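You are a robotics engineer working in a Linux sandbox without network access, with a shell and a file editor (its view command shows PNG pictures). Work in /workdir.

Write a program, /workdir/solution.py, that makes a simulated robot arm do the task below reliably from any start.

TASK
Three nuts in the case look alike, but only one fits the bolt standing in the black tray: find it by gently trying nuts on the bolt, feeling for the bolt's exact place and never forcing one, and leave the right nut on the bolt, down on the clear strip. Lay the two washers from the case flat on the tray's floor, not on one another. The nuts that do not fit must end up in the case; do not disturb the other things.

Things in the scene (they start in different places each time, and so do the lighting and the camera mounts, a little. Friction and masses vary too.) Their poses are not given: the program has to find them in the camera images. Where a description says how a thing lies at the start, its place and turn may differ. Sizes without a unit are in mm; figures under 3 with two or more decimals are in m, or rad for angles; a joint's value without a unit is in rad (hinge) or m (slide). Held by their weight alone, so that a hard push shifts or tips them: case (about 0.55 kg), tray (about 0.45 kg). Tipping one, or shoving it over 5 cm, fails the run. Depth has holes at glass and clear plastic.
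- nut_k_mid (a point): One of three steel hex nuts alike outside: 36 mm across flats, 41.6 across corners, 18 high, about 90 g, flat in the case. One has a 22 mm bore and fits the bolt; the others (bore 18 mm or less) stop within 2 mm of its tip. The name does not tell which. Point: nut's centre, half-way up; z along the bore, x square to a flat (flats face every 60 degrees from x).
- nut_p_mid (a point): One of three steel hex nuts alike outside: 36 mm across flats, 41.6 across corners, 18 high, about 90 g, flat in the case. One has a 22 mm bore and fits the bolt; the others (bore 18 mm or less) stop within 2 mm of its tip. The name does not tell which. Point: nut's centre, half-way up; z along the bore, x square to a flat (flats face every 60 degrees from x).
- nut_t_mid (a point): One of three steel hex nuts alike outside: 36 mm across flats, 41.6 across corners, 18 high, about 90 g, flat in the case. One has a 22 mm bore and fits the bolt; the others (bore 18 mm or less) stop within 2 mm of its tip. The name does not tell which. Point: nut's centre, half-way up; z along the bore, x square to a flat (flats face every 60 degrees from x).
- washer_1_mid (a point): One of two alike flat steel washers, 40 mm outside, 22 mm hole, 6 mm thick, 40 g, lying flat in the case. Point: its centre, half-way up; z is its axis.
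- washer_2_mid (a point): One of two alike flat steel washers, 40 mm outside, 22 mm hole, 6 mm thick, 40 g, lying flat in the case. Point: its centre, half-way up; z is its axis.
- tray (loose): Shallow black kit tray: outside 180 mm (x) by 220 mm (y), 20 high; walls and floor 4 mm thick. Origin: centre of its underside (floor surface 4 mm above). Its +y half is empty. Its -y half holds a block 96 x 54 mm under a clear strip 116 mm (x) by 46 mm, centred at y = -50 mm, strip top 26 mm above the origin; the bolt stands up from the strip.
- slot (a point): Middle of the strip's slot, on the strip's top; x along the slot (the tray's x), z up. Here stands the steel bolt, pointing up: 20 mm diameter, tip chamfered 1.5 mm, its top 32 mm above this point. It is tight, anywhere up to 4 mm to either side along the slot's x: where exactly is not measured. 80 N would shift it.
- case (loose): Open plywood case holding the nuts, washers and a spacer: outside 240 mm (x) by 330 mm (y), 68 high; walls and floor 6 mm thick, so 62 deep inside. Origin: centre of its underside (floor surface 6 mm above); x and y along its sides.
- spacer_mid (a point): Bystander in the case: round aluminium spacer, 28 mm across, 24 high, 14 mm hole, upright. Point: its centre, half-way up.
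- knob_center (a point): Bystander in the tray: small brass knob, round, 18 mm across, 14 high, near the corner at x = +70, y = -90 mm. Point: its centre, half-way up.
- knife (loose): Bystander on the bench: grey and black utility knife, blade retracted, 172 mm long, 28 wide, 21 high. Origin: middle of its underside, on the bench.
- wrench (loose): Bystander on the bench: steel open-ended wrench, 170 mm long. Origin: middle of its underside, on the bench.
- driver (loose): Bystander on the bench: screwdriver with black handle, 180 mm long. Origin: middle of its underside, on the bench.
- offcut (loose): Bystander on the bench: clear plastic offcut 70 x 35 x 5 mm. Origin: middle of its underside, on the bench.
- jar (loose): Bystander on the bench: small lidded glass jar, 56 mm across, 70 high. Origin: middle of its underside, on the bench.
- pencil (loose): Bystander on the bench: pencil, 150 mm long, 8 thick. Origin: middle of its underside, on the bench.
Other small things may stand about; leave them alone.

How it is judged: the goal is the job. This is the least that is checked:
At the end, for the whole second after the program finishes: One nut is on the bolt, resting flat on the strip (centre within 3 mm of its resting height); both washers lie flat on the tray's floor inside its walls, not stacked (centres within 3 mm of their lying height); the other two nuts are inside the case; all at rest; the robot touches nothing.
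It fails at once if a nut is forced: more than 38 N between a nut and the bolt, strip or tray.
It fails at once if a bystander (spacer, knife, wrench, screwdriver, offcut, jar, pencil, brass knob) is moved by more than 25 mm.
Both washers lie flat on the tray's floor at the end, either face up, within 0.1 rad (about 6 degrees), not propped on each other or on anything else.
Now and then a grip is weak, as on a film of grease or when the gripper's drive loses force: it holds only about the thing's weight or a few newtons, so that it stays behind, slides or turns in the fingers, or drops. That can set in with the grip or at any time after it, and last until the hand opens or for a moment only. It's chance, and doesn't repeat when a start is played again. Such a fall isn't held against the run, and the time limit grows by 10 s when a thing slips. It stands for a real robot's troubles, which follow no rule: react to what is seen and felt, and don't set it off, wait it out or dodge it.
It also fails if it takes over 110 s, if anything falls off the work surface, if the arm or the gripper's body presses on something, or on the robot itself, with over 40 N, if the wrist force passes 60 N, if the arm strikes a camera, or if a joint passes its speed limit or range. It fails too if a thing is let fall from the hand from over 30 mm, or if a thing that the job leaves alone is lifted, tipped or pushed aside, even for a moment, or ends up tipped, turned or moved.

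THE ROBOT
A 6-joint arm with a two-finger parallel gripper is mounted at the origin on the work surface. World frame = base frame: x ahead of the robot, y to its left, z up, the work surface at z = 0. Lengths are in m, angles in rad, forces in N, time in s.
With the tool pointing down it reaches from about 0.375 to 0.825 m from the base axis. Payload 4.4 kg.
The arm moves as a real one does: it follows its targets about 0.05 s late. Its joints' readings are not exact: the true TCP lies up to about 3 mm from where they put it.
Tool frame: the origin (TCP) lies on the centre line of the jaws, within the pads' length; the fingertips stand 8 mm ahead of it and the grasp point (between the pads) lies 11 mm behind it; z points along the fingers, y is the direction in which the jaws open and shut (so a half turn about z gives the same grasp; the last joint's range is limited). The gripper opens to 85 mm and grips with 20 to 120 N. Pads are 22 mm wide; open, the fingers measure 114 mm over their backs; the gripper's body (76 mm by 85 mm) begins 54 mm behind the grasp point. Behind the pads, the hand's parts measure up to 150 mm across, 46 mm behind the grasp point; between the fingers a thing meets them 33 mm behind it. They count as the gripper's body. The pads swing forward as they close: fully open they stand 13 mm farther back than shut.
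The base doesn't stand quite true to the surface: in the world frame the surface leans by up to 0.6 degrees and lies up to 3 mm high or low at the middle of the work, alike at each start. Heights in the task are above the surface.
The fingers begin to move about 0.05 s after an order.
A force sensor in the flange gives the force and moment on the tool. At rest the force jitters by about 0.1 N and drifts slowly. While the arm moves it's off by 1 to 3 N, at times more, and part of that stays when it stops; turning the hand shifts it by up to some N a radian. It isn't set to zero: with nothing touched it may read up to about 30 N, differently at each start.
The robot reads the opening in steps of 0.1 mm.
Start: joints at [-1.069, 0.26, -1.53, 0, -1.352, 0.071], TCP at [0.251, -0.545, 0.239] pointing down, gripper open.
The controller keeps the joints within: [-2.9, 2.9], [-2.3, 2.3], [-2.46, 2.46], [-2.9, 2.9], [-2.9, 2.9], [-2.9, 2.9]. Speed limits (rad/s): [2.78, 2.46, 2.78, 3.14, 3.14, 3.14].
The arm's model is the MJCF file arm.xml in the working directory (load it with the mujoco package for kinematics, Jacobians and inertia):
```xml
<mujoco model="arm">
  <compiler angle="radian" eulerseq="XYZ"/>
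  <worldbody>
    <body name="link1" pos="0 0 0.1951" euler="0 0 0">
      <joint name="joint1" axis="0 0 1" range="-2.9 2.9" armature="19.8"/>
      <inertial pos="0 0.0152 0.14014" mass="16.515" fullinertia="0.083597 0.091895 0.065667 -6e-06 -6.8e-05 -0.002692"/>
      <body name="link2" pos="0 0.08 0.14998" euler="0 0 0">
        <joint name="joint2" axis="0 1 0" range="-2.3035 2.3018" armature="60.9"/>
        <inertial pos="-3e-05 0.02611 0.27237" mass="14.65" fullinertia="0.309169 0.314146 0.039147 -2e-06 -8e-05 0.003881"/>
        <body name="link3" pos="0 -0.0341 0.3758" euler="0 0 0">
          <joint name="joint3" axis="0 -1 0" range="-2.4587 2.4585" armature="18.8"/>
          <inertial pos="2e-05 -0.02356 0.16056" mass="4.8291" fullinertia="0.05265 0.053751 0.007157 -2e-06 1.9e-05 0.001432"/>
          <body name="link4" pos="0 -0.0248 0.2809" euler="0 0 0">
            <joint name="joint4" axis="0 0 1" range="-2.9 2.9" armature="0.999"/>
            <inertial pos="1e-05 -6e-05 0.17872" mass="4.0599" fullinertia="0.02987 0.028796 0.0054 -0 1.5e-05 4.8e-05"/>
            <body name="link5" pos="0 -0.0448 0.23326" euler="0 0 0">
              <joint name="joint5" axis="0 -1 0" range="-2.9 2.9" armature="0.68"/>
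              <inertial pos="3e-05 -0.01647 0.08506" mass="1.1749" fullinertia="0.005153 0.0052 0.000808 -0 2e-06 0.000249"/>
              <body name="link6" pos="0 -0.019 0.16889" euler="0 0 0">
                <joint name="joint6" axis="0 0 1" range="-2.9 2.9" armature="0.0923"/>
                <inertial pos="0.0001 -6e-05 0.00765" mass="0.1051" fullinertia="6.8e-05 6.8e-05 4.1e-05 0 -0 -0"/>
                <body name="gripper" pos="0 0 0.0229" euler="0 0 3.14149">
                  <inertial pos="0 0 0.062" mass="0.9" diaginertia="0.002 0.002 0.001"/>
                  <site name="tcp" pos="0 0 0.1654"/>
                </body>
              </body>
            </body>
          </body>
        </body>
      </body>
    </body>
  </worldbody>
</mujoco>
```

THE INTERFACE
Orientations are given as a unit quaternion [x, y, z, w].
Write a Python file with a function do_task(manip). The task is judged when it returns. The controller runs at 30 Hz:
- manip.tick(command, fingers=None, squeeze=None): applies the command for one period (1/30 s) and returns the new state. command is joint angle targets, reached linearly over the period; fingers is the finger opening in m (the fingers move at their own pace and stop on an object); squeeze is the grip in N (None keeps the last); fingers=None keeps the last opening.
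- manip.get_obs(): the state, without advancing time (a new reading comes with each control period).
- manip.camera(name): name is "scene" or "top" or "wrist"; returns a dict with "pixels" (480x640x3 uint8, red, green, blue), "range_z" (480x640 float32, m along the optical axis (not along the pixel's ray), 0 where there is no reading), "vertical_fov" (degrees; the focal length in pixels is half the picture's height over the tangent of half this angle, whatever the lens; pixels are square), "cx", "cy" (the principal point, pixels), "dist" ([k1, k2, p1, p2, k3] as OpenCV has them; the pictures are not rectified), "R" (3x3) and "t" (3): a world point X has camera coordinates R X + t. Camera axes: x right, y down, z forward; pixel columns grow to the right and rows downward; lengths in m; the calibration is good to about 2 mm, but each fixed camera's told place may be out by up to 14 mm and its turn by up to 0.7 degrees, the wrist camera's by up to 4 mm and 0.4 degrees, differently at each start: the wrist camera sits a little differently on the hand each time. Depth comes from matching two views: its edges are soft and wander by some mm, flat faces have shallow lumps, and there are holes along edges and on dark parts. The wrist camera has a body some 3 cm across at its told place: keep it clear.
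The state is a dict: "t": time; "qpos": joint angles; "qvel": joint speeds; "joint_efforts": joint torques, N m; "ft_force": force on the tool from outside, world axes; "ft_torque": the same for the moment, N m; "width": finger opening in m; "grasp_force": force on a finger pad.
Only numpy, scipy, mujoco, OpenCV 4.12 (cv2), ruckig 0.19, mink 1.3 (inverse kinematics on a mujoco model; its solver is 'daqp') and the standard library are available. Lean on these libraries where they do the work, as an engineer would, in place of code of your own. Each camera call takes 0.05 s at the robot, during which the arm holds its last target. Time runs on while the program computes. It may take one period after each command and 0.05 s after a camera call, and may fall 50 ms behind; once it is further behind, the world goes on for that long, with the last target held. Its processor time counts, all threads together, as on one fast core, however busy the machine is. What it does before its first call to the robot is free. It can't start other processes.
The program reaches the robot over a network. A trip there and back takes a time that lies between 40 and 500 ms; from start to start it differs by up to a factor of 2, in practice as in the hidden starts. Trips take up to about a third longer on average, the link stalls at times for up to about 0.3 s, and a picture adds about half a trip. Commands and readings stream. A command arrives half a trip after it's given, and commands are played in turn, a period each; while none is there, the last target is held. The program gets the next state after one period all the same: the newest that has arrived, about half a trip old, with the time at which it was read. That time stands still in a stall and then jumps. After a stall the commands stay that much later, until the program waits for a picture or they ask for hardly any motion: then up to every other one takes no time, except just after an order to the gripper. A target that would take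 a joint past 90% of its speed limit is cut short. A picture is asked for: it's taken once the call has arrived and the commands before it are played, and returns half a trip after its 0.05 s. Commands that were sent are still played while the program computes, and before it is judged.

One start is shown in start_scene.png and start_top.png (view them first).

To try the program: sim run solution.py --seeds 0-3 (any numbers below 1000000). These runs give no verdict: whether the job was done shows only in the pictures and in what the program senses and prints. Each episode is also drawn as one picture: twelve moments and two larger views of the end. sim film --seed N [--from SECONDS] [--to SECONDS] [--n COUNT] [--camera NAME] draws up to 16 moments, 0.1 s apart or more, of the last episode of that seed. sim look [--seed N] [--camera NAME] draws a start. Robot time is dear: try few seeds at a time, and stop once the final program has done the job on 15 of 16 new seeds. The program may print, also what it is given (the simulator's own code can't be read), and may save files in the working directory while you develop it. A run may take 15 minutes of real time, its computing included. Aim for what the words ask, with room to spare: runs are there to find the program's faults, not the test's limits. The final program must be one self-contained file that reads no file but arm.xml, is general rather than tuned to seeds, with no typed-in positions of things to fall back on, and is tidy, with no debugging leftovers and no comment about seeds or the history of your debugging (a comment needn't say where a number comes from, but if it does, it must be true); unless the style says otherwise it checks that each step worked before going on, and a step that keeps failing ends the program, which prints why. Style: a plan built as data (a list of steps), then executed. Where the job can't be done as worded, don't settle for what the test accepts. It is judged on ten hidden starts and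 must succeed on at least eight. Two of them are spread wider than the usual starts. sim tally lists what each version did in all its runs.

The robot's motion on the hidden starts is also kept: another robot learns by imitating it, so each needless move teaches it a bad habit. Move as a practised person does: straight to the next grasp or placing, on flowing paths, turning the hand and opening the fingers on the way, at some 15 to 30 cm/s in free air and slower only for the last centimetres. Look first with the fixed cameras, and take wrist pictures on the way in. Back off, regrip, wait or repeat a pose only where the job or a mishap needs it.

View /workdir/start_scene.png

View /workdir/start_top.png

```bash
cd /workdir; ls -la; sim --help; sim run --help; sim look --help; sim film --help; nproc; python -V
```

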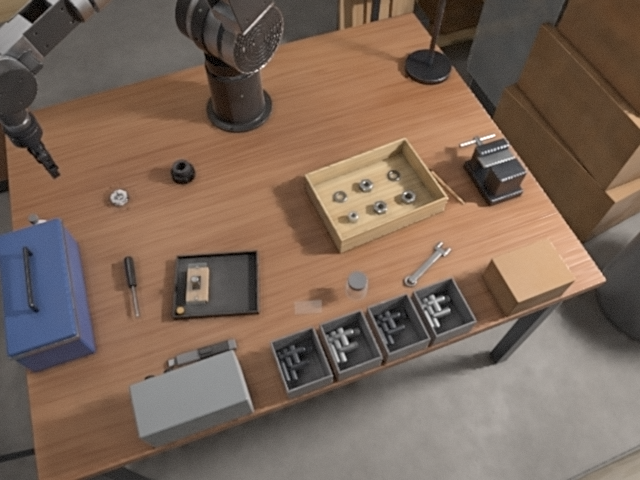

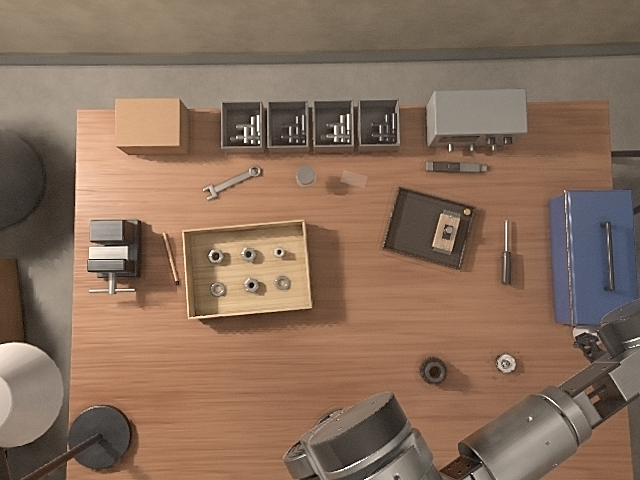

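```text
total 864
drwxr-xr-x  3 agent agent   4096 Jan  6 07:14 .
drwxr-xr-x 23 root  root    4096 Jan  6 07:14 ..
-rw-r--r--  1 agent agent   2074 Jan  1  1970 arm.xml
drwxr-xr-x  2 agent agent   4096 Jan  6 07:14 pics
-rw-r--r--  1 agent agent 433682 Jan  1  1970 start_scene.png
-rw-r--r--  1 agent agent 433335 Jan  1  1970 start_top.png
usage: sim [-h] {run,look,film,tally} ...

positional arguments:
  {run,look,film,tally}

options:
  -h, --help            show this help message and exit
usage: sim run [-h] [--seeds SEEDS] [--film] program

positional arguments:
  program

options:
  -h, --help     show this help message and exit
  --seeds SEEDS
  --film
usage: sim look [-h] [--seed SEED] [--camera CAMERA]

options:
  -h, --help       show this help message and exit
  --seed SEED
  --camera CAMERA
usage: sim film [-h] [--seed SEED] [--from START] [--to STOP] [--n N]
                [--camera CAMERA]

options:
  -h, --help       show this help message and exit
  --seed SEED
  --from START
  --to STOP
  --n N
  --camera CAMERA
4
Python 3.13.15
```

```bash
cd /workdir; cat arm.xml | head -5; ls pics; sim look --seed 1 --camera wrist; sim look --seed 1 --camera top;sim look --seed 2 --camera top; sim tally; ls pics
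```

```bash
cd /workdir; mkdir -p dev data; cat > dev/probe0.py <<'E'
import numpy as np, pickle, time
def do_task(manip):
    s=manip.get_obs(); print(s)
    out={'s':s}
    for n in ('top','scene','wrist'):
        c=manip.camera(n); out[n]=c
        print(n,{k:v for k,v in c.items() if k not in('pixels','range_z')}, manip.get_obs()['t'])
    q=np.array(s['qpos'])
    for i in range(20):
        s=manip.tick(q); print(s['t'],s['qpos'],s['ft_force'],s['width'])
    pickle.dump(out,open('data/p0_%d.pkl'%int(time.time()*1000),'wb'))
E
sim run dev/probe0.py --seeds 0; ls data pics
```

```text
<mujoco model="arm">
  <compiler angle="radian" eulerseq="XYZ"/>
  <worldbody>
    <body name="link1" pos="0 0 0.1951" euler="0 0 0">
      <joint name="joint1" axis="0 0 1" range="-2.9 2.9" armature="19.8"/>
picture: /workdir/pics/look_1.png
picture: /workdir/pics/look_2.png
picture: /workdir/pics/look_3.png
no runs yet
look_1.png
look_2.png
look_3.png
```

```text
seed 0: ran (3.1 s)
  peaks (forces smoothed over 0.04 s; joint_speed as a share of its limit): {'wrist_N': 0.03, 'joint_speed': 0.0}
  printed:
    {'t': 0.0, 'qpos': array([-1.06880821e+00,  2.60508275e-01, -1.53043792e+00,  7.82769050e-05,
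           -1.35169866e+00,  7.12885107e-02]), 'qvel': array([ 3.27657206e-04, -3.74928341e-04, -1.06342012e-03, -7.00710204e-05,
           -1.43449991e-04, -1.80888627e-04]), 'joint_efforts': array([ 3.44336059e-01, -7.31656814e+01,  3.58893661e+01, -1.31074928e+00,
           -2.47141618e-02,  2.60033461e-03]), 'ft_force': array([  5.6106288 ,  10.63342316, -17.80140149]), 'ft_torque': array([ 0.340004  , -0.02421587,  0.09407559]), 'grasp_force': 0.0, 'width': 0.085375}
    top {'vertical_fov': 44.5571125588901, 'cx': 328.15053514539983, 'cy': 240.31045825802383, 'dist': array([0.06715816, 0.        , 0.        , 0.        , 0.        ]), 'R': array([[-0.01304076, -0.99987098,  0.00937868],
           [-0.99512107,  0.01206032, -0.09792141],
           [ 0.09779567, -0.01060989, -0.99514996]]), 't': array([0.03973707, 0.56145991, 1.58600247])} 0.2417
    scene {'vertical_fov': 47.923594693950534, 'cx': 313.28226625738705, 'cy': 231.35257862449365, 'dist': array([-0.065242,  0.      ,  0.      ,  0.      ,  0.      ]), 'R': array([[ 3.07573386e-01,  9.51524099e-01, -7.07422171e-04],
           [ 8.22992648e-01, -2.66399514e-01, -5.01711471e-01],
           [-4.77579013e-01,  1.53730893e-01, -8.65034739e-01]]), 't': array([-0.21552199, -0.40122708,  1.77273101])} 0.575
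    wrist {'vertical_fov': 63.026888411949585, 'cx': 312.8725690887525, 'cy': 243.4636766881274, 'dist': array([-0.05691676,  0.        ,  0.        ,  0.        ,  0.        ]), 'R': array([[-9.08775408e-01, -4.17285423e-01,  3.65732695e-04],
           [-3.98713646e-01,  8.68587193e-01,  2.94251112e-01],
           [-1.23104370e-01,  2.67262351e-01, -9.55728073e-01]]), 't': array([-0.01018129,  0.53518339,  0.55568189])} 0.9333
    0.95 [-1.06879939e+00  2.60509824e-01 -1.53044637e+00  7.53150939e-05
     -1.35169076e+00  7.13061850e-02] [  5.59710239  10.3778698  -17.65357714] 0.085375
    0.9833 [-1.06879438e+00  2.60509020e-01 -1.53044382e+00  8.06131033e-05
     -1.35170997e+00  7.13037481e-02] [  5.63869387  10.64757736 -17.71831395] 0.085375
    1.0333 [-1.06879864e+00  2.60511585e-01 -1.53045041e+00  7.86510386e-05
     -1.35170751e+00  7.12995014e-02] [  5.66995082  10.67017047 -17.71340386] 0.085375
    1.05 [-1.06880871e+00  2.60514703e-01 -1.53044932e+00  7.70566689e-05
     -1.35170002e+00  7.13020372e-02] [  5.50441818  10.4411012  -17.90906965] 0.085375
    1.0833 [-1.06880649e+00  2.60511293e-01 -1.53044305e+00  7.83407629e-05
     -1.35169919e+00  7.13026924e-02] [  5.64521284  10.54796233 -17.84094779] 0.085375
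    1.1167 [-1.06880830e+00  2.60509749e-01 -1.53044254e+00  7.31374586e-05
     -1.35170026e+00  7.13045636e-02] [  5.54785782  10.81033977 -17.82216146] 0.085375
    1.1667 [-1.06880873e+00  2.60509801e-01 -1.53044460e+00  7.71645015e-05
     -1.35169308e+00  7.12992814e-02] [  5.60090804  10.75564542 -17.94334223] 0.085375
    1.2083 [-1.06880577e+00  2.60514097e-01 -1.53045557e+00  7.35155084e-05
     -1.35169332e+00  7.12950237e-02] [  5.56636106  10.54905647 -17.85510408] 0.085375
    1.2417 [-1.06880166e+00  2.60508638e-01 -1.53044960e+00  7.61950308e-05
     -1.35169632e+00  7.12989001e-02] [  5.55951459  10.69614729 -17.79188087] 0.085375
    1.275 [-1.06881054e+00  2.60515054e-01 -1.53045226e+00  7.42459676e-05
     -1.35169670e+00  7.13002817e-02] [  5.70503418  10.52892093 -17.74322762] 0.085375
    1.2833 [-1.06880536e+00  2.60507684e-01 -1.53045004e+00  7.63199894e-05
     -1.35170353e+00  7.12956356e-02] [  5.76353214  10.51992365 -17.78900108] 0.085375
    1.3167 [-1.06880691e+00  2.60516369e-01 -1.53044275e+00  7.82974695e-05
     -1.35170736e+00  7.13017203e-02] [  5.62908301  10.57241965 -17.93073102] 0.085375
    1.3667 [-1.06880301e+00  2.60510572e-01 -1.53045272e+00  7.19857366e-05
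     -1.35170397e+00  7.13021440e-02] [  5.44066802  10.95047532 -17.66810967] 0.085375
    1.4083 [-1.06879632e+00  2.60508722e-01 -1.53044514e+00  7.53054335e-05
     -1.35169770e+00  7.13014670e-02] [  5.95165662  10.71791192 -17.72508014] 0.085375
    1.4333 [-1.06880883e+00  2.60514918e-01 -1.53044316e+00  8.03843759e-05
     -1.35169961e+00  7.12993436e-02] [  5.62629714  10.43533594 -17.66136467] 0.085375
    1.4667 [-1.06880930e+00  2.60511768e-01 -1.53044513e+00  7.60250103e-05
     -1.35169827e+00  7.13028224e-02] [  5.60177098  10.73826111 -17.68394496] 0.085375
    1.5083 [-1.06880959e+00  2.60510067e-01 -1.53044422e+00  8.27279671e-05
     -1.35170015e+00  7.12992208e-02] [  5.81883976  10.71260962 -17.85002248] 0.085375
    1.5333 [-1.06879674e+00  2.60510540e-01 -1.53044700e+00  7.36280600e-05
     -1.35170126e+00  7.12945574e-02] [  5.61833884  10.65462784 -17.72415098] 0.085375
    1.55 [-1.06881015e+00  2.60510095e-01 -1.53045136e+00  7.81850220e-05
     -1.35170004e+00  7.13027938e-02] [  5.72956445  10.4971667  -17.84866134] 0.085375
    1.6083 [-1.06880736e+00  2.60511737e-01 -1.53044630e+00  8.18870771e-05
     -1.35170035e+00  7.13004336e-02] [  5.69678991  10.67266964 -17.71116748] 0.085375
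seed 0 drawn, picture: /workdir/pics/film_1_0.png
1 run
data:
p0_1799219721220.pkl

pics:
film_1_0.png
look_1.png
look_2.png
look_3.png
```

View /workdir/pics/look_1.png

View /workdir/pics/look_2.png

View /workdir/pics/look_3.png

View /workdir/pics/film_1_0.png

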